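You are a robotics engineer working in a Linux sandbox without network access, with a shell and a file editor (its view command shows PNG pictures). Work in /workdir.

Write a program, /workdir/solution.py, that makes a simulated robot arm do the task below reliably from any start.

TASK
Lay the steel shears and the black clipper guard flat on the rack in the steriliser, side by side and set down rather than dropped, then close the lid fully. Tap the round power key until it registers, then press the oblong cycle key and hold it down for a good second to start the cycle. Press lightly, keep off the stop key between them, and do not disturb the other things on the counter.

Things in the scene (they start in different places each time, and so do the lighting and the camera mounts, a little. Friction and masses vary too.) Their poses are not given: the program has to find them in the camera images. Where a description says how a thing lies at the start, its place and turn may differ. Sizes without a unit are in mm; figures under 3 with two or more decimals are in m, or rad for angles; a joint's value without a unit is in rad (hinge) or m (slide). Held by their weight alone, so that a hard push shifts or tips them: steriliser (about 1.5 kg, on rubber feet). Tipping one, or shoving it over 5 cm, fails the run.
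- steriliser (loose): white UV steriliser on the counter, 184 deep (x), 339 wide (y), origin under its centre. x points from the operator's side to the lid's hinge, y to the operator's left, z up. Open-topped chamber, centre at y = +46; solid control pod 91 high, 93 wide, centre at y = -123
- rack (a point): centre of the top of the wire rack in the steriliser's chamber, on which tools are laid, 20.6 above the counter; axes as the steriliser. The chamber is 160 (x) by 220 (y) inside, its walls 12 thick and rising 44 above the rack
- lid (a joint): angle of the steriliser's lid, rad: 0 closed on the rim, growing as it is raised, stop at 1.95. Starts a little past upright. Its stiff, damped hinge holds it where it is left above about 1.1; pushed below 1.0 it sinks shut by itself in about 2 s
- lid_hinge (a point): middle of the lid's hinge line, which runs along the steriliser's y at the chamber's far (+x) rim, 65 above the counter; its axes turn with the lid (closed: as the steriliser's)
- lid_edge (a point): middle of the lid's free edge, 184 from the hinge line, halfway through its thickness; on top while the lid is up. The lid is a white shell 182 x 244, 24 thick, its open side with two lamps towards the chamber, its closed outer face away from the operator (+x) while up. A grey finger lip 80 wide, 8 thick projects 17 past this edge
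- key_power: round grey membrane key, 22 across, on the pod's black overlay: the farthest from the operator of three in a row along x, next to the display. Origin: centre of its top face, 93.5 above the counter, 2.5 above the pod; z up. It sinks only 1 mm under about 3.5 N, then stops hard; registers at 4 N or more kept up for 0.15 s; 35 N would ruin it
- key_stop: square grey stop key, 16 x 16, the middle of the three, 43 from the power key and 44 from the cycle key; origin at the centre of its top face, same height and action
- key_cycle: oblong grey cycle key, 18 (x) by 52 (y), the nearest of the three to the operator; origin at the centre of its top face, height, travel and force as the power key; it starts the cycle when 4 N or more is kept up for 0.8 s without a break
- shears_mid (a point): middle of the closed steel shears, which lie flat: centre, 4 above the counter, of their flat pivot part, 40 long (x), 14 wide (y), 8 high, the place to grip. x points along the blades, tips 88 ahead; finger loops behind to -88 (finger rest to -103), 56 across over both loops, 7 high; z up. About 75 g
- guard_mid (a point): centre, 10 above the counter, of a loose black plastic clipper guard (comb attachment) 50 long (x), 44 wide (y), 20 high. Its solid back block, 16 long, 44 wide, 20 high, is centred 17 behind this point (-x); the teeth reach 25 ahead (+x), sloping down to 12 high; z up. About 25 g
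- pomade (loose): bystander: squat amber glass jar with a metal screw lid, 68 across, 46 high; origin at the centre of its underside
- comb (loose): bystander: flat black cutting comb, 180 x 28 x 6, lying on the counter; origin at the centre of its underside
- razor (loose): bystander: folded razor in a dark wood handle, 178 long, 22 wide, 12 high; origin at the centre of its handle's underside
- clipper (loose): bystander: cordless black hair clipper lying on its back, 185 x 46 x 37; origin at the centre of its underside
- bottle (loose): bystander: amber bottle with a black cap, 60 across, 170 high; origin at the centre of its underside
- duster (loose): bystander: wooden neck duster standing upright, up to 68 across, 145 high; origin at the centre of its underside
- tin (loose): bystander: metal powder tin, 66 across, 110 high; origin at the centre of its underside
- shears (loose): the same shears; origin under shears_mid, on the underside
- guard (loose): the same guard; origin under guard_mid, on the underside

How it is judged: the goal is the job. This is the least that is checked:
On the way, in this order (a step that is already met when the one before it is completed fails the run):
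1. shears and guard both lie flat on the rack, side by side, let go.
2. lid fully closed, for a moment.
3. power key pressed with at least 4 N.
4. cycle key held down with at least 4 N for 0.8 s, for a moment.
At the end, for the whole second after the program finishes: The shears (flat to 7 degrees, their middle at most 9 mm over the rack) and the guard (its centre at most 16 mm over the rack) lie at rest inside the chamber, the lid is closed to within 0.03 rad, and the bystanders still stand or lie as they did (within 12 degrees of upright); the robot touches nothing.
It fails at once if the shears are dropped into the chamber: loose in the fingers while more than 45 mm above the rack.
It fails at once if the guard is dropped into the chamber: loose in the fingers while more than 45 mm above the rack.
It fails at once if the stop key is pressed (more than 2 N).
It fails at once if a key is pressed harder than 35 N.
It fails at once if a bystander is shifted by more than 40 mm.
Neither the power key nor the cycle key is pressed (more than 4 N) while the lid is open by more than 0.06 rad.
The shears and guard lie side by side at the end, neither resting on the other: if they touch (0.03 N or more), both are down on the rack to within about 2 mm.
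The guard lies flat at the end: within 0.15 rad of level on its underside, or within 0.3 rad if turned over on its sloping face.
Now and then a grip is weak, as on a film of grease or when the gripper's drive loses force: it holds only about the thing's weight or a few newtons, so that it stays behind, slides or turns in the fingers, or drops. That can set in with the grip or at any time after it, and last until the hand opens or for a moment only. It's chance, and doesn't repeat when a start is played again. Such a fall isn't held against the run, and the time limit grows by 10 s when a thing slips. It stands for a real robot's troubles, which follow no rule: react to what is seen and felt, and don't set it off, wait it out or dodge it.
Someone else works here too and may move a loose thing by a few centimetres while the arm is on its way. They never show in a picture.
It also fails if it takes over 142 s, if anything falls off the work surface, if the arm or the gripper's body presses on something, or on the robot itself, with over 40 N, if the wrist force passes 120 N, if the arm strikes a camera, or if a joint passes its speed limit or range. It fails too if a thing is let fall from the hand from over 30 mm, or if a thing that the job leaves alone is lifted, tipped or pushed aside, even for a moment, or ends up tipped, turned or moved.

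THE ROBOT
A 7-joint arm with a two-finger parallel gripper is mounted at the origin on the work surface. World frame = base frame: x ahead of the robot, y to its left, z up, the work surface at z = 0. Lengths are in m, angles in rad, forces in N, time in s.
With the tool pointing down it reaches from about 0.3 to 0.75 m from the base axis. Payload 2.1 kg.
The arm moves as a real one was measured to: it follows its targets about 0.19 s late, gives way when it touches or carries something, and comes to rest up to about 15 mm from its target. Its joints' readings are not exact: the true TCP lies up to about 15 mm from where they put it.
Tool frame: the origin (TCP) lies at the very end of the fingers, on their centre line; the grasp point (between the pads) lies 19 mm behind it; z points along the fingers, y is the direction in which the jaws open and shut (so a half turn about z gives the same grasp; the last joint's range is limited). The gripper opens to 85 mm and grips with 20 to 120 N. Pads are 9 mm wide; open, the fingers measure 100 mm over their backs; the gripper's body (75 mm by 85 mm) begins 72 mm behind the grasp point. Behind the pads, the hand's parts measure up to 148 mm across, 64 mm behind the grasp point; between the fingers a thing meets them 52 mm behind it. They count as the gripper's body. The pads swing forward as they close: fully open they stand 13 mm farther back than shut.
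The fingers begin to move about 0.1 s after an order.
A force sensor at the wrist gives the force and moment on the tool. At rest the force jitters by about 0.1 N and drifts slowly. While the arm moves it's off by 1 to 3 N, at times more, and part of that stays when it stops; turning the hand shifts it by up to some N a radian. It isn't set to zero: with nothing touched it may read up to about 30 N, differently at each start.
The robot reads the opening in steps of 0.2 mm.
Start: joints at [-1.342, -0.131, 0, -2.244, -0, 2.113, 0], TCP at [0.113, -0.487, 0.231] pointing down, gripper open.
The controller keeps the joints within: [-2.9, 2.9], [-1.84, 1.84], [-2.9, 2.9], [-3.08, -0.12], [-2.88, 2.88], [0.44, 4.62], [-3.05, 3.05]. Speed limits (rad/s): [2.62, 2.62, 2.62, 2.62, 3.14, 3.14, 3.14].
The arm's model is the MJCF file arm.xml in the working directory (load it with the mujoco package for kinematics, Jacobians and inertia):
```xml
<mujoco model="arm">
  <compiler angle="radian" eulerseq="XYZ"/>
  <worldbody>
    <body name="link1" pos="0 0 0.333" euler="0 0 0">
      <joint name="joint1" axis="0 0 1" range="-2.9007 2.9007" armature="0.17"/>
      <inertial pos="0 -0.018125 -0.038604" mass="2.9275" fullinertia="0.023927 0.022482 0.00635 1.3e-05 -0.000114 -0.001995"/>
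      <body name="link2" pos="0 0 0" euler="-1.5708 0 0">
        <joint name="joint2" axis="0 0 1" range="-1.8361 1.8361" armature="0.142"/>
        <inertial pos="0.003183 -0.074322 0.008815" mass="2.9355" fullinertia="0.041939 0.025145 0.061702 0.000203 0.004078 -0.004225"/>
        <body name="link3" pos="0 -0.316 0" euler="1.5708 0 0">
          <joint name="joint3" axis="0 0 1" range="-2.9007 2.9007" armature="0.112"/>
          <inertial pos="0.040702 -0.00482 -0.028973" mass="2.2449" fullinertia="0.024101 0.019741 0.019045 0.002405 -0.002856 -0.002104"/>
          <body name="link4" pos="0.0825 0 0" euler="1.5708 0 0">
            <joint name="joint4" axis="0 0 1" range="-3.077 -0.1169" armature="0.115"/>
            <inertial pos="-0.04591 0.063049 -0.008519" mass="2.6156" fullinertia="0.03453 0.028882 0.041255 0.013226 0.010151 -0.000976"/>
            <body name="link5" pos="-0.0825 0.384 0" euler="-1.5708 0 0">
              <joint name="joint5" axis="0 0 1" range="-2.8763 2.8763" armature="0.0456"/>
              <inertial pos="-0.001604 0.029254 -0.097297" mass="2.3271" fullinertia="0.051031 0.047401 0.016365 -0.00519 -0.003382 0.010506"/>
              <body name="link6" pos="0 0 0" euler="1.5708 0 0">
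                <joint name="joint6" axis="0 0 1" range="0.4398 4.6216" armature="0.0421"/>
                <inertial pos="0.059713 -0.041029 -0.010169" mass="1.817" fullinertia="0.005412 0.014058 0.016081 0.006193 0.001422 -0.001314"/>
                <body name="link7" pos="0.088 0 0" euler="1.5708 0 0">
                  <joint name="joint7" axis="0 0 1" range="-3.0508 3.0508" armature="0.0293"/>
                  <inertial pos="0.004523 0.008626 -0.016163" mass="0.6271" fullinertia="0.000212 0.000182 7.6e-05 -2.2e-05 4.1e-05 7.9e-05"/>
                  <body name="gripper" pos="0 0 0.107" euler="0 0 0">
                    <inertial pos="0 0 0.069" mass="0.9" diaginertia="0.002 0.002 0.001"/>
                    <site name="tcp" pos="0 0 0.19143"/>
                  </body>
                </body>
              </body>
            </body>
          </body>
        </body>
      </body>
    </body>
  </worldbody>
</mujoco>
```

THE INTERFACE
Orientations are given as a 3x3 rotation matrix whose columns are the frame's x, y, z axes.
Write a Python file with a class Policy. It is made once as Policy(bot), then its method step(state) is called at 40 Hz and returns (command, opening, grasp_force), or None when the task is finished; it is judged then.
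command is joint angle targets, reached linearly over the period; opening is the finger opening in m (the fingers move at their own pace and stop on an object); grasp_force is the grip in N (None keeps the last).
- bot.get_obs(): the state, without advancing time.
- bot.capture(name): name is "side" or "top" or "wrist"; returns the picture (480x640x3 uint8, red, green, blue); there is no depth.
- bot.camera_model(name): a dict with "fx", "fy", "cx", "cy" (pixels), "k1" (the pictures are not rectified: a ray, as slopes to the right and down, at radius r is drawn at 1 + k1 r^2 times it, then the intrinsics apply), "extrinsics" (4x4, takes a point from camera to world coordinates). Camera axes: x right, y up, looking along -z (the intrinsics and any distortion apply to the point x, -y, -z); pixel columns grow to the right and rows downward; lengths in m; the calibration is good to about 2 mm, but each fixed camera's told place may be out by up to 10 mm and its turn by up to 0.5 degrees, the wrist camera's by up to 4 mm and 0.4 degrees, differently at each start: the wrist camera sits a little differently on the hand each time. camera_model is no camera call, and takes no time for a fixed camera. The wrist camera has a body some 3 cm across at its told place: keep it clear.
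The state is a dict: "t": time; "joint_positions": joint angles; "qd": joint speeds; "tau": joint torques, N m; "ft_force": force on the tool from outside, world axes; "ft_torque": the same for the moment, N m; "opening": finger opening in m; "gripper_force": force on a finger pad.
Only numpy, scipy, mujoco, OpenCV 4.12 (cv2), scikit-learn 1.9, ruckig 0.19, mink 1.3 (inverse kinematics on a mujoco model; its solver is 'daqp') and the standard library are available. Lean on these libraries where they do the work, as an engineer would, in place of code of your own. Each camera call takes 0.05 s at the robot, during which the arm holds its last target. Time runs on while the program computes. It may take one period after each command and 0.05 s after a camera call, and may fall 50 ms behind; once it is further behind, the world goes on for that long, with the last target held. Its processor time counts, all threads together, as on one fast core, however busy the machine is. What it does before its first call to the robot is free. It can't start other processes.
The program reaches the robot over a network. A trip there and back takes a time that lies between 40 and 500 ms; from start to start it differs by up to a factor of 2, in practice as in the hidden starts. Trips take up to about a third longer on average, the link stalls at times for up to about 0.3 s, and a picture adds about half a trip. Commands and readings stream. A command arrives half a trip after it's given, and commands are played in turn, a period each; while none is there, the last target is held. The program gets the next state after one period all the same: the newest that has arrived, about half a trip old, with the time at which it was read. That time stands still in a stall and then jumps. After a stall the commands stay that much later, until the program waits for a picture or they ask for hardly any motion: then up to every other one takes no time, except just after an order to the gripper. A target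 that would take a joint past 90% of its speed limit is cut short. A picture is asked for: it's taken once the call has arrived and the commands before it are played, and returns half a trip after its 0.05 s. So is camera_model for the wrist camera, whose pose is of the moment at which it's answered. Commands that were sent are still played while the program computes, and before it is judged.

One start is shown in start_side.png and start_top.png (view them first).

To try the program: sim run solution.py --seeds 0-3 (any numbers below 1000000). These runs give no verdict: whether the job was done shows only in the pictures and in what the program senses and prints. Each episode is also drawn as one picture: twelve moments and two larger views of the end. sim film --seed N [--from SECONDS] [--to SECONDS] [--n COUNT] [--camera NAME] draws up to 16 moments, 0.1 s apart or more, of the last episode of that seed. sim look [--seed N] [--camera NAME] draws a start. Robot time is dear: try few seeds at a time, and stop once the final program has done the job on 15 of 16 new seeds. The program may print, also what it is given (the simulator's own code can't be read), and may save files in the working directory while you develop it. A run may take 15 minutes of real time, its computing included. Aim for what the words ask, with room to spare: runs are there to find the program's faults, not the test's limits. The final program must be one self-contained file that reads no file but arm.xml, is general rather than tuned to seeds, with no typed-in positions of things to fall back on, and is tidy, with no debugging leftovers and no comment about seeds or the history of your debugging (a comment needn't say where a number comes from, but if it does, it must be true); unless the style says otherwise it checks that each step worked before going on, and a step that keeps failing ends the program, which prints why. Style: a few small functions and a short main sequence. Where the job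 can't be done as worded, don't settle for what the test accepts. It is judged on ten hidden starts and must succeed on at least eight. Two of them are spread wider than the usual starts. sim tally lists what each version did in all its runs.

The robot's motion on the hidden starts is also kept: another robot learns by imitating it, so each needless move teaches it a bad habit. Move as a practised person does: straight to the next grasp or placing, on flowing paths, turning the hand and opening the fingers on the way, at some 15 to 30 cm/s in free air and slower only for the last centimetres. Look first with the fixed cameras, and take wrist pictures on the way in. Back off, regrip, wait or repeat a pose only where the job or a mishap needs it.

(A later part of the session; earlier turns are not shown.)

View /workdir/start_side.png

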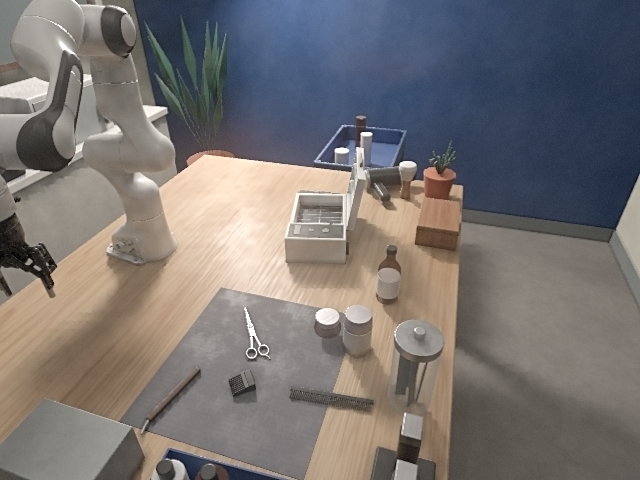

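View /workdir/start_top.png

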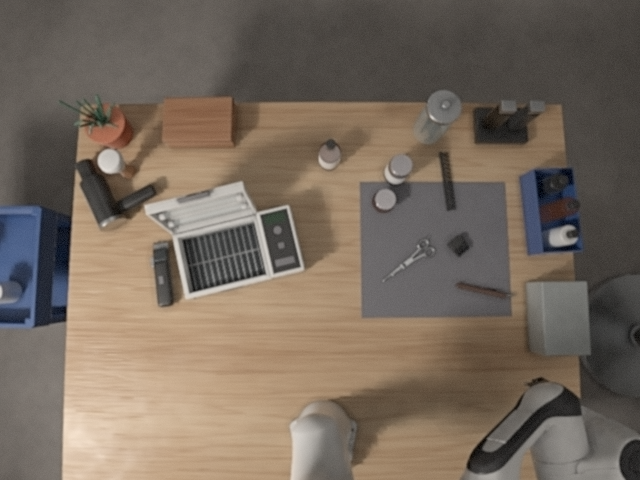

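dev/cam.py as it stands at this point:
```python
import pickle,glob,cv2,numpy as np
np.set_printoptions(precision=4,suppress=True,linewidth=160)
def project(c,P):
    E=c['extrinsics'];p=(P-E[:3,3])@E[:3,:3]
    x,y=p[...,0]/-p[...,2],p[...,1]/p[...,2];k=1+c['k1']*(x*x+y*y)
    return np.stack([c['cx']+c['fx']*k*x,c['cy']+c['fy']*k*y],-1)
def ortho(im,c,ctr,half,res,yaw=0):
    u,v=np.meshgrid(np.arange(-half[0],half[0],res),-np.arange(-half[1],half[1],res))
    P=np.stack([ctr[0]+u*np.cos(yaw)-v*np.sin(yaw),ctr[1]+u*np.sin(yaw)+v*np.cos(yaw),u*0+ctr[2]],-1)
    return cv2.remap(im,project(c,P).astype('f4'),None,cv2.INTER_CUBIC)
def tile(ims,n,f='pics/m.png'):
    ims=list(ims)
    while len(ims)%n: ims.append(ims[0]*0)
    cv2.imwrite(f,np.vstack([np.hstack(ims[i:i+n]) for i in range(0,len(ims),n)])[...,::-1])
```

```bash
cd /workdir; cat > dev/probe.py <<'E'
import numpy as np, pickle, mujoco, mink, ruckig
from scipy.spatial.transform import Rotation as Rot
M=mujoco.MjModel.from_xml_path('arm.xml');D=mujoco.MjData(M)
def fk(q):
    D.qpos[:]=q;mujoco.mj_kinematics(M,D);R=D.site_xmat[0].reshape(3,3);return np.r_[D.site_xpos[0],np.arctan2(R[1,0],R[0,0])]
S={.4069:(0,(.535,-.345,.49),(.512,-.485,0),(.515,.048,-.105)),.3844:(1,(.568,-.288,-.14),(.49,-.133,.5),(.542,.015,.21)),.3994:(2,(.605,-.385,.75),(.522,-.296,-.3),(.536,.054,-.105))}
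class Policy:
    def __init__(s,bot):
        s.bot=bot;s.st=bot.get_obs();s.g=s.main();s.log=[];s.pics=[];s.open=.05
        q=s.st['joint_positions'];s.c=mink.Configuration(M,q);s.ft=mink.FrameTask('tcp','site',1.,.5);s.pt=mink.PostureTask(M,[0,0,.05,0,0,0,0]);s.pt.set_target(q)
        s.r=ruckig.Ruckig(4,.025);s.i=ruckig.InputParameter(4);s.o=ruckig.OutputParameter(4);s.i.current_position=fk(q);s.i.max_acceleration=[.8,.8,.8,4];s.i.max_jerk=[5,5,5,30];s.i.synchronization=ruckig.Synchronization.Phase
    def step(s,st):
        s.st=st;return next(s.g,None)
    def tick(s):
        s.res=s.r.update(s.i,s.o);s.o.pass_to_input(s.i);p=np.array(s.o.new_position)
        s.ft.set_target(mink.SE3.from_rotation_and_translation(mink.SO3.from_rpy_radians(np.pi,0,p[3]),p[:3]))
        for _ in range(2): s.c.integrate_inplace(mink.solve_ik(s.c,[s.ft,s.pt],.025,'daqp',damping=1e-5),.025)
        s.log.append((p,s.c.q.copy(),s.st));return s.c.q.copy(),s.open,40
    def go(s,p,v=.25,wait=0,stop=lambda:False):
        s.i.target_position=list(p);s.i.max_velocity=[v,v,v,1.5]
        while True:
            yield s.tick()
            if s.res==ruckig.Result.Finished or stop():break
        for _ in range(wait): yield s.tick()
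    def pic(s,n='wrist'):
        im=s.bot.capture(n);s.pics.append((im,s.bot.camera_model(n),s.bot.get_obs()))
    def main(s):
        k=s.bot.camera_model('top')['extrinsics'][0,3];n,sh,g,p=S[min(S,key=lambda a:abs(a-k))]
        yield from s.go((*sh[:2],.12,sh[2]),wait=30);s.pic()
        s.open=.075
        yield from s.go((*g[:2],.11,g[2]),wait=30);s.pic()
        yield from s.go((*g[:2],.2,g[2]));s.open=0
        L=lambda x,y,z,a:(p[0]+x*np.cos(p[2])-y*np.sin(p[2]),p[1]+x*np.sin(p[2])+y*np.cos(p[2]),z,p[2]+a)
        yield from s.go(L(0,0,.18,0),wait=30);s.pic()
        yield from s.go(L(-.03,.13,.15,0),wait=30);s.pic()
        yield from s.go(L(-.03,.12,.16,1.57 if n==2 else -1.57),wait=30);s.pic()
        yield from s.go(L(-.16,0,.16,0))
        yield from s.go(L(-.16,0,.03,0),wait=30)
        f=s.st['ft_force'][2]
        yield from s.go(L(-.16,0,-.04,0),v=.015,stop=lambda:s.st['ft_force'][2]-f>6)
        yield from s.go(s.i.current_position,wait=40)
        yield from s.go(L(-.16,0,.03,0),v=.02,wait=20)
        pickle.dump((s.log,s.pics),open(f'/workdir/data/p{n}.pkl','wb'))
E
sim run dev/probe.py --seeds 0-2; cat > dev/v2.py <<'E'
from cam import *
from probe import fk,D
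ims=[]
for n in range(3):
    log,pics=pickle.load(open(f'data/p{n}.pkl','rb'));ims+=[p[0] for p in pics]
    if n<2:
      for i,(p,q,st) in enumerate(log):
        if i%(8 if n==0 else 16)==0: print(i,'%.2f'%st['t'],p.round(3),((fk(st['joint_positions'])-p)*1e3).round(1),((st['joint_positions']-q)*1e3).round(),(st['ft_force']-log[0][2]['ft_force']).round(1),round(st['opening'],4))
tile([ims[i+5*j] for i in range(5) for j in range(3)],3)
E
python dev/v2.py
```

View /workdir/pics/m.png

```text
seed 0: ran (30.21 s)
  peaks (forces smoothed over 0.04 s; joint_speed as a share of its limit): {'wrist_N': 19.8, 'joint_speed': 0.51}
seed 1: ran (28.51 s)
  peaks (forces smoothed over 0.04 s; joint_speed as a share of its limit): {'wrist_N': 14.4, 'joint_speed': 0.57}
seed 2: ran (28.94 s)
  peaks (forces smoothed over 0.04 s; joint_speed as a share of its limit): {'wrist_N': 13.98, 'joint_speed': 0.48}; upsets: ['shears was moved 19 mm at 5.1 s']
seed 0 drawn, picture: /workdir/pics/film_16_0.png
seed 1 drawn, picture: /workdir/pics/film_16_1.png
seed 2 drawn, picture: /workdir/pics/film_16_2.png
3 run
0 0.00 [ 0.113 -0.487  0.232 -1.342] [-0.  -0.   0.  -0.1] [-0. -1. -0. -1.  0.  2.  0.] [0. 0. 0.] 0.0854
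8 0.00 [ 0.123 -0.484  0.229 -1.302] [ -9.3  -3.1   2.5 -40.3] [-19.  -1.  -0.   5.   0.  -5.  21.] [0. 0. 0.] 0.0854
16 0.22 [ 0.161 -0.471  0.219 -1.137] [ -47.3  -16.    12.6 -205.5] [-100.   -7.   -0.   25.   -0.  -32.  106.] [-0.   0.1 -0. ] 0.0854
24 0.39 [ 0.211 -0.454  0.206 -0.92 ] [ -97.2  -32.8   25.8 -422.4] [-205.  -31.    0.   35.    0.  -65.  217.] [-0.   0.  -0.2] 0.0758
32 0.57 [ 0.261 -0.438  0.193 -0.702] [-142.8  -48.5   38.9 -622.2] [-299.  -73.    0.   24.    0.  -95.  323.] [-1.7  0.4 -0.7] 0.0503
40 0.79 [ 0.311 -0.421  0.18  -0.485] [-163.4  -53.6   47.1 -713.5] [-335. -128.    0.  -17.   -0. -117.  379.] [-2.1  0.3 -0.7] 0.0501
48 0.99 [ 0.361 -0.404  0.166 -0.268] [-162.5  -52.2   48.6 -729.8] [-323. -182.    4.  -83.    0. -107.  411.] [-0.5  0.5 -0.6] 0.0501
56 1.22 [ 0.411 -0.387  0.153 -0.05 ] [-155.4  -47.    45.8 -704.3] [-289. -227.    6. -156.    0.  -78.  421.] [ 1.1  0.4 -1.1] 0.0501
64 1.38 [ 0.461 -0.37   0.14   0.167] [-169.   -47.4   46.7 -750.2] [-290. -287.    6. -244.    0.  -48.  466.] [-0.7  1.9 -1.5] 0.0501
72 1.56 [ 0.508 -0.354  0.127  0.374] [-174.1  -46.    47.7 -759.1] [-272. -334.    6. -324.    0.  -14.  493.] [-1.7  0.8  0.3] 0.0501
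80 1.82 [ 0.533 -0.346  0.121  0.481] [-136.7  -32.1   39.2 -585.7] [-192. -293.    6. -311.    0.   15.  399.] [-1.1  0.3 -1. ] 0.0501
88 1.99 [ 0.535 -0.345  0.12   0.49 ] [ -96.6  -18.    28.8 -404.5] [-125. -223.    6. -246.   -0.   20.  285.] [-0.3  0.4  0.3] 0.0501
96 2.17 [ 0.535 -0.345  0.12   0.49 ] [ -52.3   -3.3   17.1 -210.8] [ -58. -137.    6. -158.    0.   20.  158.] [-1.7 -0.1  0.1] 0.0501
104 2.37 [ 0.535 -0.345  0.12   0.49 ] [-15.9   7.5   5.2 -68.3] [-10. -57.   6. -74.   0.  20.  64.] [-0.2  0.3 -0.7] 0.0501
112 2.57 [ 0.535 -0.345  0.12   0.49 ] [ -2.9   7.5  -1.5 -21.3] [  1. -19.   6. -35.   0.  20.  28.] [-0.3 -0.7 -0.2] 0.0501
120 3.80 [ 0.534 -0.346  0.119  0.485] [-0.3  5.1  0.  -7.3] [  3. -14.   3. -24.   0.  18.  13.] [-0.6 -0.4 -0.2] 0.0501
128 4.03 [ 0.529 -0.365  0.117  0.39 ] [ 4.8 24.5  2.2 87.9] [ 33. -36.   3. -52.   0.  24. -52.] [-0.6 -0.4 -0.1] 0.0501
136 4.22 [ 0.524 -0.411  0.115  0.256] [ 10.   70.2   4.3 221.9] [  94. -104.    3. -155.    0.   59. -125.] [-0.6 -0.5 -0.1] 0.0501
144 4.43 [ 0.519 -0.459  0.113  0.122] [ 14.5 116.9   6.4 354.1] [ 153. -188.    1. -286.    0.  106. -200.] [-0.6  0.3  0. ] 0.0741
152 4.58 [ 0.514 -0.483  0.111  0.012] [ 16.4 134.6   8.2 438.7] [ 175. -229.   -2. -349.    0.  129. -265.] [-0.3  1.  -0.6] 0.075
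160 4.79 [ 0.512 -0.485  0.11   0.   ] [ 10.  102.7   9.4 336.4] [ 131. -198.   -5. -299.    0.  114. -210.] [-0.8  0.  -0.5] 0.075
168 5.00 [ 0.512 -0.485  0.11   0.   ] [  0.3  50.9   8.9 198.9] [  62. -127.   -6. -188.    0.   74. -143.] [ 0.5 -1.6  0.3] 0.075
176 5.24 [ 0.512 -0.485  0.11   0.   ] [-6.3  7.9  3.5 59.4] [  8. -47.  -6. -72.   0.  37. -56.] [-0.4 -2.4  0.4] 0.075
184 5.40 [ 0.512 -0.485  0.11   0.   ] [-5.5  1.4 -0.6 27.7] [  2. -25.  -6. -45.   0.  32. -31.] [-0.8  0.2 -0.9] 0.075
192 6.71 [ 0.512 -0.485  0.111  0.   ] [-3.5  0.8 -1.  17.6] [  2. -18.  -5. -35.   0.  28. -19.] [-0.7 -0.2 -0.2] 0.075
200 6.92 [ 0.512 -0.485  0.13   0.   ] [ -3.5   0.8 -20.3  17.5] [  2.   5.  -5. -50.   0.  65. -19.] [-0.6 -0.  -0.2] 0.075
208 7.10 [ 0.512 -0.485  0.171  0.   ] [ -3.5   0.7 -60.7  17.5] [  2.  44.  -5. -93.   0. 147. -19.] [-0.5 -0.  -0.1] 0.075
216 7.33 [ 0.512 -0.485  0.197  0.   ] [ -3.3   0.6 -86.2  17.5] [   2.   64.   -5. -127.    0.  200.  -19.] [-0.3  0.1 -0.4] 0.075
224 7.51 [ 0.512 -0.485  0.2   -0.001] [ -1.6  -1.2 -78.8  18.1] [   2.   64.   -5. -106.    0.  176.  -20.] [-0.8  0.1 -1.5] 0.075
232 7.72 [ 0.512 -0.473  0.198 -0.009] [  0.3 -15.4 -43.3  26.3] [-11.  67.  -5.  -8.   0.  81. -41.] [-0.6  0.4 -0.7] 0.075
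240 7.88 [ 0.513 -0.432  0.197 -0.017] [  0.5 -56.7 -12.2  34.5] [-56. 129.  -5. 167.   0. -27. -95.] [-0.3  0.7  1.6] 0.075
248 8.12 [ 0.513 -0.382  0.195 -0.025] [  -0.3 -106.1    3.8   41.6] [-116.  209.   -5.  327.    0. -105. -162.] [-0.8 -0.2 -0.4] 0.0603
256 8.32 [ 0.513 -0.332  0.194 -0.034] [   1.3 -150.8    3.5   42.4] [-176.  291.   -4.  445.    0. -146. -222.] [-0.9 -1.8  0.5] 0.0316
264 8.53 [ 0.513 -0.282  0.192 -0.042] [   6.7 -167.7   -1.1   42.6] [-209.  321.   -2.  471.    0. -160. -253.] [-0.9  0.1 -0.9] 0.0009
272 8.67 [ 0.513 -0.232  0.19  -0.05 ] [  12.2 -181.8   -0.4   47.5] [-242.  324.   -1.  466.    0. -155. -290.] [-0.1 -1.8 -1.3] 0.0
280 8.91 [ 0.514 -0.182  0.189 -0.059] [  14.3 -166.9    1.7   48. ] [-244.  264.    0.  371.    0. -123. -292.] [-0.7 -1.2  0.4] 0.0
288 9.12 [ 0.514 -0.132  0.187 -0.067] [  11.9 -161.2    2.    47. ] [-258.  215.    1.  294.    0.  -99. -304.] [-0.2 -0.7  1. ] 0.0
296 9.29 [ 0.514 -0.082  0.186 -0.075] [  10.4 -168.3    2.    48.3] [-289.  183.    2.  247.    0.  -85. -336.] [-0.1 -0.6 -0.7] 0.0
304 9.49 [ 0.514 -0.032  0.184 -0.084] [   9.  -166.8    2.    48.4] [-303.  138.    2.  185.    0.  -68. -349.] [-1.8 -0.1  0.8] 0.0
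312 9.70 [ 0.515  0.017  0.182 -0.092] [   7.5 -162.3    2.1   48. ] [-307.   89.    3.  122.   -0.  -54. -352.] [-0.2  0.1 -0.2] 0.0
320 9.91 [ 0.515  0.045  0.181 -0.1  ] [   6.1 -137.3    2.3   47.5] [-265.   47.    3.   69.    0.  -43. -310.] [-1.1  0.7 -1. ] 0.0
328 10.12 [ 0.515  0.048  0.18  -0.105] [  4.6 -89.1   1.9  43.9] [-175.   23.    3.   39.    0.  -35. -216.] [ 0.6 -0.5 -1.2] 0.0
336 10.31 [ 0.515  0.048  0.18  -0.105] [  3.6 -42.8   0.6  35.7] [ -86.   17.    3.   27.    0.  -29. -119.] [-0.7 -0.8 -0. ] 0.0
344 10.53 [ 0.515  0.048  0.18  -0.105] [ 1.8 -4.4 -0.2 28.1] [-12.  17.   3.  24.   0. -25. -37.] [-0.5  0.8  0.6] 0.0
352 10.72 [ 0.515  0.048  0.18  -0.105] [ 1.1  1.1 -0.6 20.4] [ -1.  17.   3.  23.   0. -23. -18.] [-0.4 -0.5  0.1] 0.0
360 11.96 [ 0.515  0.048  0.18  -0.105] [ 1.3 -0.4 -0.6 17.7] [ -1.  17.   0.  23.   0. -23. -19.] [-0.4 -0.2  0.1] 0.0
368 12.17 [ 0.513  0.064  0.176 -0.105] [  3.2 -16.1   3.   17.8] [-32.  12.   0.  28.  -0. -32. -49.] [-0.6 -0.2  0.1] 0.0
376 12.33 [ 0.508  0.108  0.166 -0.105] [  8.6 -59.7  12.8  17.8] [-117.   -7.    0.   32.    0.  -56. -134.] [-0.4 -0.   0.2] 0.0
384 12.55 [ 0.502  0.155  0.156 -0.105] [  14.4 -107.1   23.6   17.4] [-207.  -41.    0.   21.    0.  -78. -225.] [-0.5 -0.1  0.3] 0.0
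392 12.77 [ 0.499  0.179  0.15  -0.105] [  16.1 -122.6   27.2   13.5] [-236.  -62.    0.    4.    0.  -81. -249.] [-0.8 -1.7  0.4] 0.0
400 12.97 [ 0.499  0.18   0.15  -0.105] [ 10.  -84.6  21.9  14.9] [-161.  -60.    0.  -10.   -0.  -61. -176.] [ 0.5 -1.1  1.6] 0.0
408 13.15 [ 0.499  0.18   0.15  -0.105] [  1.6 -36.5  12.6  19.1] [-69. -39.   2. -11.   0. -37. -86.] [ 0.4 -0.1 -0.1] 0.0
416 13.36 [ 0.499  0.18   0.15  -0.105] [-6.4 -4.5  2.2 21. ] [ -6. -16.   2. -11.   0. -16. -25.] [-0.3  1.  -0.5] 0.0
424 13.55 [ 0.499  0.18   0.15  -0.105] [-7.  -2.1 -0.3 18.3] [ -1. -11.   1. -11.   0. -12. -18.] [-0.8  0.1  0.1] 0.0
432 14.79 [ 0.499  0.18   0.15  -0.11 ] [-6.5 -2.5 -0.7 21.6] [  0.  -9.  -0. -11.  -0. -11. -22.] [-0.6 -0.2  0. ] 0.0
440 14.96 [ 0.499  0.179  0.152 -0.217] [ -6.3  -1.1  -2.1 128.4] [   2.   -6.   -0.  -10.    0.   -8. -126.] [-0.6 -0.   0.1] 0.0
448 15.19 [ 0.498  0.177  0.153 -0.474] [ -6.2   0.2  -3.4 385.4] [   5.   -2.   -0.   -9.   -0.   -5. -381.] [-0.5  0.   0. ] 0.0
456 15.38 [ 0.498  0.176  0.154 -0.774] [ -6.    1.4  -4.8 673.4] [   7.    2.   -1.   -9.    0.   -2. -667.] [-0.6 -0.5  0. ] 0.0
464 15.58 [ 0.498  0.175  0.156 -1.074] [ -5.4   1.9  -6.  870.6] [   9.    5.   -3.   -8.    0.    1. -864.] [-0.5 -1.1  0.1] 0.0
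472 15.75 [ 0.498  0.173  0.157 -1.373] [ -4.7   2.7  -7.  987.2] [  12.    9.   -4.   -6.    0.    4. -979.] [ 0.7 -0.4 -0. ] 0.0
480 15.98 [ 0.498  0.172  0.159 -1.601] [ -3.9   3.3  -8.  889.7] [  12.   12.   -4.   -5.    0.    7. -881.] [-0.1  0.   0.2] 0.0
488 16.13 [ 0.498  0.171  0.16  -1.674] [ -3.3   3.9  -9.2 740.4] [  13.   16.   -4.   -4.    0.   10. -731.] [ 0.2  0.1 -0.6] 0.0
496 16.37 [ 0.498  0.17   0.16  -1.675] [ -2.5   2.9  -9.1 420.6] [  11.   16.   -4.   -3.   -0.   10. -414.] [ 0.  -1.3 -0.1] 0.0
504 16.58 [ 0.498  0.17   0.16  -1.675] [ -1.8   1.9  -8.7 160.1] [   9.   16.   -4.   -3.    0.   10. -156.] [-0.3  0.1 -0.3] 0.0
512 16.74 [ 0.498  0.17   0.16  -1.675] [-1.3  1.2 -7.9 60.3] [  7.  15.  -4.  -3.   0.  10. -57.] [0.1 0.3 0. ] 0.0
520 16.99 [ 0.498  0.17   0.16  -1.675] [-0.6  0.3 -6.9 23. ] [  5.  13.  -4.  -3.  -0.  10. -22.] [ 0.2 -0.2  0.1] 0.0
528 18.20 [ 0.493  0.166  0.16  -1.649] [ 3.8  4.5 -6.9 -8.2] [10. 28. -4. 17.  0.  6. 14.] [ 0.2  0.  -0. ] 0.0
536 18.38 [ 0.472  0.15   0.16  -1.482] [  24.8   20.3   -6.9 -174.9] [ 27.  97.  -4. 101.   0. -10. 197.] [0.1 0.1 0.1] 0.0
544 18.55 [ 0.45   0.134  0.16  -1.194] [  47.4   36.6   -6.9 -462.9] [ 45. 172.  -4. 188.  -0. -22. 504.] [0.3 0.  0. ] 0.0
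552 18.80 [ 0.427  0.118  0.16  -0.894] [  70.3   52.4   -6.4 -762. ] [ 65. 247.  -4. 271.   0. -28. 823.] [0.4 0.8 0. ] 0.0
560 19.01 [ 0.404  0.102  0.16  -0.594] [  83.4   59.5   -7.  -953.5] [  77.  299.   -4.  317.   -0.  -29. 1026.] [ 0.3 -0.6 -0.9] 0.0
568 19.17 [ 0.382  0.085  0.16  -0.304] [   89.2    62.     -7.1 -1057.6] [  87.  333.   -4.  336.   -0.  -24. 1141.] [-0.2 -0.7  0.7] 0.0
576 19.41 [ 0.361  0.069  0.16  -0.134] [  81.3   56.8   -5.2 -881.8] [ 92. 321.  -4. 305.   0. -13. 970.] [-0.5 -0.3 -1.2] 0.0
584 19.59 [ 0.356  0.065  0.16  -0.105] [  64.2   46.4   -4.3 -637. ] [ 83. 269.  -4. 245.  -0.  -9. 715.] [-0.   0.9 -0.6] 0.0
592 19.81 [ 0.356  0.065  0.153 -0.105] [  39.5   28.7    2.6 -319.3] [ 56. 169.  -4. 167.   0. -31. 371.] [-0.4 -0.3 -0.5] 0.0
600 19.99 [ 0.356  0.065  0.119 -0.105] [  20.    13.9   37.4 -120.9] [  30.   13.   -4.  134.   -0. -150.  146.] [-0.  -0.5  0.2] 0.0
608 20.14 [ 0.356  0.065  0.069 -0.105] [  8.3   4.7  87.4 -44.9] [  12. -184.   -4.  122.   -0. -328.   53.] [-0.7 -1.7 -0. ] 0.0
616 20.39 [ 0.356  0.065  0.036 -0.105] [  1.5   2.2 120.7 -16.2] [   8. -330.   -4.  102.   -0. -447.   20.] [-0.2  0.1  0.5] 0.0
624 20.56 [ 0.356  0.065  0.03  -0.105] [  0.7   2.  115.2 -13.6] [   8. -342.   -4.   72.    0. -417.   18.] [-0.4  0.1  1. ] 0.0
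632 20.78 [ 0.356  0.065  0.03  -0.105] [ -1.    1.6  71.  -13. ] [   8. -246.   -4.   10.   -0. -244.   17.] [-2.1 -1.3  0.7] 0.0
640 21.01 [ 0.356  0.065  0.03  -0.105] [ -4.2   0.9  22.4 -12.8] [  8. -93.  -4. -13.   0. -77.  17.] [-1.   0.3 -0.8] 0.0
648 21.14 [ 0.356  0.065  0.03  -0.105] [ -6.6   0.3   5.4 -12.7] [  8. -33.  -4. -13.   0. -27.  16.] [-0.5  0.6 -0.7] 0.0
656 21.41 [ 0.356  0.065  0.03  -0.105] [ -6.6   0.3  -0.2 -12.7] [  8. -10.  -4.  -9.   0. -13.  16.] [-0.6  0.6  0.6] 0.0
664 21.56 [ 0.356  0.065  0.027 -0.105] [ -5.3   0.6   3.2 -12.6] [  8. -21.  -4.  -7.   0. -23.  16.] [-0.6  0.2  0. ] 0.0
672 21.80 [ 0.356  0.065  0.024 -0.105] [ -5.2   0.6   6.3 -12.6] [  8. -32.  -4.  -7.   0. -34.  16.] [-0.4 -0.  -0. ] 0.0
680 21.98 [ 0.356  0.065  0.021 -0.105] [ -5.2   0.6   9.3 -12.7] [  8. -43.  -4.  -8.   0. -45.  16.] [-0.4  0.1  0.1] 0.0
688 22.15 [ 0.356  0.065  0.018 -0.105] [ -5.1   0.6  12.3 -12.6] [  8. -54.  -4.  -8.   0. -55.  16.] [-0.6  0.1 -0.1] 0.0
696 22.41 [ 0.356  0.065  0.015 -0.105] [ -4.5   0.7  13.8 -12.7] [  8. -60.  -4.  -9.   0. -58.  16.] [-0.5  0.1  0. ] 0.0
704 22.60 [ 0.356  0.065  0.012 -0.105] [ -4.7   0.7  14.  -12.7] [  8. -61.  -4. -10.   0. -59.  17.] [-0.9  0.1  0.2] 0.0
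712 22.76 [ 0.356  0.065  0.009 -0.105] [ -4.9   0.6  15.2 -12.6] [  8. -66.  -4. -10.   0. -64.  16.] [-0.7 -0.   0.3] 0.0
720 22.99 [ 0.356  0.065  0.006 -0.105] [ -4.8   0.6  15.4 -12.7] [  8. -67.  -4. -11.   0. -63.  17.] [-0.9  0.2 -0. ] 0.0
728 23.21 [ 0.356  0.065  0.003 -0.105] [ -5.    0.6  15.2 -12.7] [  8. -67.  -4. -12.   0. -62.  16.] [-0.7  0.2  0.1] 0.0
736 23.39 [ 0.356  0.065  0.    -0.105] [ -5.2   0.5  15.4 -12.7] [  8. -68.  -4. -13.   0. -62.  16.] [-0.6  0.1  0.1] 0.0
744 23.55 [ 0.356  0.065 -0.003 -0.105] [ -5.3   0.5  16.  -12.6] [  8. -71.  -4. -15.   0. -64.  16.] [-0.2  0.1  0.2] 0.0
752 23.80 [ 0.356  0.065 -0.006 -0.105] [ -5.6   0.4  15.3 -12.7] [  8. -69.  -4. -16.   0. -61.  16.] [-0.2  0.1  0.1] 0.0
760 24.00 [ 0.356  0.065 -0.009 -0.105] [ -5.9   0.3  15.4 -12.7] [  8. -70.  -4. -17.   0. -60.  16.] [-0.8 -0.2  0. ] 0.0
768 24.06 [ 0.356  0.065 -0.012 -0.105] [ -5.9   0.3  17.5 -12.6] [  8. -79.  -4. -19.   0. -67.  16.] [-0.6  0.1 -0.3] 0.0
776 24.41 [ 0.356  0.065 -0.014 -0.105] [ -5.8   0.3  18.1 -12.7] [  8. -81.  -4. -19.   0. -68.  16.] [-6.3 -0.4 11.2] 0.0
784 24.61 [ 0.356  0.065 -0.013 -0.105] [ -5.8   0.3  17.6 -12.7] [  8. -79.  -4. -19.   0. -67.  16.] [-6.3 -0.5 12.8] 0.0
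792 24.77 [ 0.356  0.065 -0.013 -0.105] [ -5.9   0.3  17.5 -12.7] [  8. -79.  -4. -19.   0. -67.  16.] [-6.9 -0.5 14.8] 0.0
800 24.94 [ 0.356  0.065 -0.013 -0.105] [ -5.9   0.3  17.5 -12.7] [  8. -79.  -4. -19.   0. -67.  16.] [-7.4 -0.6 17. ] 0.0
808 25.21 [ 0.356  0.065 -0.013 -0.105] [ -5.9   0.3  17.5 -12.7] [  8. -79.  -4. -19.   0. -67.  16.] [-8.  -0.6 18.6] 0.0
816 25.40 [ 0.356  0.065 -0.013 -0.105] [ -5.9   0.3  17.5 -12.7] [  8. -79.  -4. -19.   0. -66.  16.] [-8.  -0.8 18.3] 0.0
824 25.57 [ 0.356  0.065 -0.013 -0.105] [ -5.9   0.3  17.1 -12.7] [  8. -78.  -4. -19.   0. -65.  16.] [-7.9 -0.8 18.1] 0.0
832 25.78 [ 0.356  0.065 -0.009 -0.105] [ -5.9   0.3  13.3 -12.7] [  8. -62.  -4. -17.   0. -52.  16.] [-7.9 -0.5 18.4] 0.0
840 25.99 [ 0.356  0.065 -0.005 -0.105] [ -5.9   0.3   9.3 -12.7] [  8. -46.  -4. -15.   0. -38.  16.] [-8.  -0.8 18.2] 0.0
848 26.21 [ 0.356  0.065 -0.001 -0.105] [ -5.9   0.3   5.2 -12.7] [  8. -31.  -4. -14.   0. -24.  16.] [-8.  -0.7 18.3] 0.0
856 26.38 [ 0.356  0.065  0.003 -0.105] [ -5.9   0.3   1.3 -12.7] [  8. -15.  -4. -12.   0. -10.  16.] [-7.9 -0.6 18.4] 0.0
864 26.57 [ 0.356  0.065  0.007 -0.105] [ -5.9   0.3  -2.7 -12.7] [  8.   1.  -4. -11.   0.   4.  16.] [-8.1 -0.7 18.4] 0.0
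872 26.79 [ 0.356  0.065  0.011 -0.105] [ -5.8   0.3  -6.7 -12.7] [  8.  16.  -4. -10.   0.  19.  16.] [-7.6 -0.6 14.5] 0.0
880 26.92 [ 0.356  0.065  0.015 -0.105] [ -5.8   0.3 -10.7 -12.8] [ 8. 31. -4. -9.  0. 33. 16.] [-7.2 -0.7 12.5] 0.0
888 27.20 [ 0.356  0.065  0.019 -0.105] [ -5.8   0.3 -14.6 -12.7] [ 8. 46. -4. -8. -0. 47. 17.] [-5.3 -0.7  6.7] 0.0
896 27.39 [ 0.356  0.065  0.023 -0.105] [ -5.7   0.4 -18.5 -12.7] [ 8. 61. -4. -7.  0. 61. 17.] [-0.9 -0.2 -0.4] 0.0
904 27.59 [ 0.356  0.065  0.027 -0.105] [ -1.7   1.1 -20.5 -12.6] [ 8. 75. -4. -1. -0. 76. 16.] [-0.5  0.5  0.3] 0.0
912 27.76 [ 0.356  0.065  0.03  -0.105] [ -0.1   1.4 -21.2 -12.6] [ 8. 79. -4.  1.  0. 82. 16.] [-0.6  0.2  0.1] 0.0
920 27.96 [ 0.356  0.065  0.03  -0.105] [  0.3   1.5 -17.5 -12.6] [ 8. 66. -4.  1.  0. 69. 16.] [-0.5 -0.2 -0.2] 0.0
928 28.20 [ 0.356  0.065  0.03  -0.105] [  0.7   1.6 -12.4 -12.6] [ 8. 47. -4.  1.  0. 50. 16.] [-0.8 -0.  -0.3] 0.0
0 0.00 [ 0.113 -0.487  0.232 -1.342] [-0. -0.  0. -0.] [-0. -1. -0. -1.  0.  2. -0.] [0. 0. 0.] 0.0854
16 0.21 [ 0.161 -0.466  0.22  -1.217] [ -47.3  -20.7   11.7 -125. ] [-103.    7.    0.   39.    0.  -31.   22.] [-0.   0.  -0.1] 0.0854
32 0.61 [ 0.261 -0.423  0.196 -0.953] [-140.2  -62.1   35.5 -374. ] [-309.  -32.   -0.   61.    0.  -94.   65.] [-1.4  0.1 -0.2] 0.0501
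48 0.94 [ 0.361 -0.379  0.171 -0.688] [-176.5  -77.2   46.9 -484.7] [-380. -141.    3.  -32.   -0. -120.  108.] [-0.9  0.4 -0.2] 0.0501
64 1.41 [ 0.461 -0.335  0.146 -0.424] [-174.4  -71.1   47.3 -476.8] [-334. -264.    7. -199.    0.  -71.  149.] [ 1.2  0.4 -0. ] 0.0501
80 1.82 [ 0.553 -0.294  0.124 -0.179] [-170.7  -61.    44.1 -452.3] [-266. -346.    7. -358.   -0.    8.  193.] [0.5 1.7 1. ] 0.0501
96 2.22 [ 0.568 -0.288  0.12  -0.14 ] [ -89.2  -24.1   25.3 -227.5] [-115. -213.    7. -242.    0.   28.  119.] [ 1.4  0.7 -1.4] 0.0501
112 2.60 [ 0.568 -0.288  0.12  -0.14 ] [-10.9   6.9   2.9 -34.6] [ -5. -46.   7. -65.  -0.  28.  36.] [0.8 1.7 0.1] 0.0501
128 4.08 [ 0.566 -0.284  0.12  -0.122] [  1.5  -1.3  -0.5 -31. ] [-4. -3.  3. -9.  0. 19. 30.] [ 0.2  0.5 -0.2] 0.0501
144 4.47 [ 0.525 -0.203  0.115  0.21 ] [  41.8  -81.5    4.7 -362. ] [-99. 174.   3. 272.   0. -85. 266.] [0.1 0.7 0. ] 0.0573
160 4.85 [ 0.491 -0.134  0.11   0.494] [  69.6 -128.3    2.2 -514.7] [-174.  288.    3.  425.    0. -146.  343.] [ 1.5 -0.5  0.3] 0.075
176 5.28 [ 0.49  -0.133  0.11   0.5  ] [  28.4  -27.3   -5.  -135.7] [-38. 113.   3. 146.  -0. -56. 101.] [ 0.5  0.5 -0.8] 0.075
192 5.63 [ 0.49  -0.133  0.11   0.5  ] [  4.    1.9  -2.6 -18.3] [  3.  25.   3.  31.   0. -24.  24.] [0.  1.1 0.1] 0.075
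208 7.09 [ 0.49  -0.133  0.135  0.5  ] [  3.2   1.8 -27.  -12. ] [ 3. 67.  2.  9.  0. 41. 17.] [0.  0.5 0. ] 0.075
224 7.48 [ 0.49  -0.133  0.198  0.5  ] [  3.4   1.8 -90.3 -11.9] [  3. 162.   2. -59.   0. 205.  17.] [-0.   0.5 -0.3] 0.075
240 7.88 [ 0.496 -0.117  0.198  0.469] [ -0.5 -14.8 -49.7  19.6] [-31.  82.   2. -43.   0. 122. -48.] [-0.1  1.1 -0.8] 0.075
256 8.27 [ 0.528 -0.024  0.185  0.286] [ -34.1 -107.7   14.   202.2] [-217.  -78.    2.  -58.    0.   -6. -417.] [-0.2  0.7  0.2] 0.0603
272 8.66 [0.542 0.015 0.18  0.21 ] [ -40.7 -110.2   15.6  222.8] [-218. -115.    2.  -99.   -0.  -10. -438.] [-1.2  0.1 -0.6] 0.0015
288 9.07 [0.542 0.015 0.18  0.21 ] [-16.3 -14.    4.3  61.1] [-29. -48.   3. -47.  -0.  -6. -87.] [ 0.4  1.7 -0.2] 0.0
304 10.55 [0.542 0.015 0.18  0.21 ] [-7.  -0.3 -0.1 18.1] [ -0. -14.   0. -16.   0.  -5. -18.] [0.3 0.6 0.1] 0.0
320 11.00 [0.517 0.068 0.167 0.21 ] [ 17.9 -53.6  13.1  18.1] [-104.   25.    0.   71.   -0.  -53. -122.] [0.1 0.4 0. ] 0.0
336 11.38 [0.486 0.135 0.15  0.21 ] [  48.3 -114.5   29.2   14.1] [-233.   47.    0.  145.   -0. -107. -247.] [ 0.9 -0.7  1.1] 0.0
352 11.78 [0.486 0.136 0.15  0.21 ] [ 25.3 -41.6   6.8  18.5] [ -91.   45.    1.   81.    0.  -57. -109.] [ 1.4  0.9 -0.5] 0.0
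368 12.18 [0.486 0.136 0.15  0.21 ] [ 2.8  1.7 -3.8 19.2] [  0.  29.   1.  30.   0. -22. -18.] [-0.3  1.  -0. ] 0.0
384 13.68 [0.486 0.135 0.151 0.074] [  2.6   1.4  -3.5 153.5] [   2.   26.   -1.   27.    0.  -20. -152.] [0.2 0.6 0.1] 0.0
400 14.08 [ 0.486  0.131  0.154 -0.496] [  1.9   4.9  -7.1 705.2] [   9.   33.   -1.   24.    0.  -10. -697.] [0.5 0.6 0.1] 0.0
416 14.45 [ 0.487  0.128  0.158 -1.094] [   1.9    7.5   -9.6 1005.5] [  17.   37.   -3.   21.    0.   -1. -992.] [-0.8  1.4 -0.4] 0.0
432 14.88 [ 0.488  0.126  0.16  -1.36 ] [  3.5   6.2  -8.1 702.9] [  14.   33.   -4.   20.    0.    4. -693.] [ 0.5 -0.4  1. ] 0.0
448 15.27 [ 0.488  0.126  0.16  -1.36 ] [  5.4   3.2  -5.3 169.4] [   8.   28.   -4.   20.   -0.    4. -166.] [-0.2  1.   0. ] 0.0
464 15.67 [ 0.488  0.126  0.16  -1.36 ] [ 5.8  2.3 -4.6 24. ] [  6.  27.  -4.  20.  -0.   4. -22.] [-0.1  0.  -0.4] 0.0
480 17.23 [ 0.473  0.105  0.16  -1.135] [  20.5   22.9   -4.6 -206.7] [ 39.  80.  -4.  83.  -0.  -6. 242.] [-0. -0.  0.] 0.0
496 17.62 [ 0.434  0.051  0.16  -0.541] [  58.5   77.2   -4.8 -798. ] [142. 216.  -4. 233.   0. -20. 936.] [-0.1  0.5  0. ] 0.0
512 18.04 [ 0.397 -0.003  0.16   0.041] [   73.7    94.5    -6.5 -1007.3] [ 204.  273.   -4.  271.    0.  -17. 1207.] [ 0.8  1.6 -0.4] 0.0
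528 18.40 [ 0.386 -0.018  0.16   0.21 ] [  48.6   57.7   -4.3 -650.9] [143. 184.  -6. 172.   0. -13. 788.] [ 1.8 -0.5 -0.2] 0.0
544 18.82 [ 0.386 -0.018  0.113  0.21 ] [  10.6    6.5   44.5 -110.5] [  22.  -49.   -6.   97.    0. -168.  127.] [ 0.1 -0.2  0.3] 0.0
560 19.24 [ 0.386 -0.018  0.034  0.21 ] [  2.    1.2 121.4 -16. ] [   8. -315.   -6.   93.    0. -421.   18.] [1.1 0.5 0.8] 0.0
576 19.60 [ 0.386 -0.018  0.03   0.21 ] [ -1.    1.2  66.8 -13.6] [   8. -216.   -6.    7.    0. -213.   16.] [-0.4 -0.1  1. ] 0.0
592 19.94 [ 0.386 -0.018  0.03   0.21 ] [ -6.1   1.1   4.7 -13.4] [  8. -27.  -6. -11.   0. -25.  15.] [-0.   0.4 -1.2] 0.0
608 20.43 [ 0.386 -0.018  0.027  0.21 ] [ -4.7   1.    3.5 -13.4] [  8. -19.  -6.  -6.   0. -22.  15.] [ 0.1  0.6 -0.3] 0.0
624 20.84 [ 0.386 -0.018  0.021  0.21 ] [ -4.6   1.    9.5 -13.3] [  8. -40.  -6.  -7.   0. -42.  15.] [ 0.1  0.5 -0. ] 0.0
640 21.22 [ 0.386 -0.018  0.015  0.21 ] [ -4.    1.   13.4 -13.3] [  8. -53.  -6.  -8.  -0. -52.  15.] [ 0.1  0.4 -0. ] 0.0
656 21.62 [ 0.386 -0.018  0.009  0.21 ] [ -4.3   0.9  13.3 -13.4] [  8. -54.  -6. -10.  -0. -52.  15.] [-0.1  0.5  0.2] 0.0
672 22.00 [ 0.386 -0.018  0.003  0.21 ] [ -4.6   1.   13.6 -13.3] [  8. -56.  -6. -11.   0. -52.  15.] [ 0.   0.5 -0. ] 0.0
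688 22.39 [ 0.386 -0.018 -0.003  0.21 ] [ -4.9   0.9  15.  -13.3] [  8. -62.  -6. -14.   0. -55.  15.] [0.3 0.6 0.2] 0.0
704 22.82 [ 0.386 -0.018 -0.009  0.21 ] [ -5.4   0.9  14.6 -13.4] [  8. -62.  -6. -16.   0. -53.  15.] [0.3 0.5 0.3] 0.0
720 23.24 [ 0.386 -0.018 -0.01   0.21 ] [ -5.3   0.9  14.5 -13.3] [  8. -61.  -6. -16.   0. -52.  15.] [-5.   0.4 10.5] 0.0
736 23.54 [ 0.386 -0.018 -0.01   0.21 ] [ -5.4   0.9  14.5 -13.3] [  8. -61.  -6. -16.   0. -52.  15.] [-5.6  0.5 13.6] 0.0
752 23.99 [ 0.386 -0.018 -0.01   0.21 ] [ -5.4   0.9  14.5 -13.3] [  8. -61.  -6. -16.   0. -52.  15.] [-5.5  0.5 13.4] 0.0
768 24.39 [ 0.386 -0.018 -0.004  0.21 ] [ -5.4   0.9   9.2 -13.4] [  8. -42.  -6. -14.   0. -35.  15.] [-5.5  0.4 13.5] 0.0
784 24.77 [ 0.386 -0.018  0.004  0.21 ] [ -5.3   0.9   1.2 -13.3] [  8. -13.  -6. -11.   0.  -9.  15.] [-5.2  0.4 13.6] 0.0
800 25.23 [ 0.386 -0.018  0.012  0.21 ] [ -5.3   0.9  -6.7 -13.4] [ 8. 15. -6. -9.  0. 17. 15.] [-5.1  0.4 11.2] 0.0
816 25.54 [ 0.386 -0.018  0.02   0.21 ] [ -5.2   0.9 -14.6 -13.4] [ 8. 43. -6. -7.  0. 43. 15.] [-4.3  0.4  6.5] -0.0
832 26.03 [ 0.386 -0.018  0.028  0.21 ] [  0.2   0.7 -19.3 -13.3] [ 8. 66. -6.  1.  0. 69. 15.] [0.4 0.3 0.4] 0.0
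848 26.39 [ 0.386 -0.018  0.03   0.21 ] [  1.3   0.7 -15.2 -13.3] [ 8. 53. -6.  1.  0. 58. 15.] [-0.   0.3 -0.3] 0.0
```

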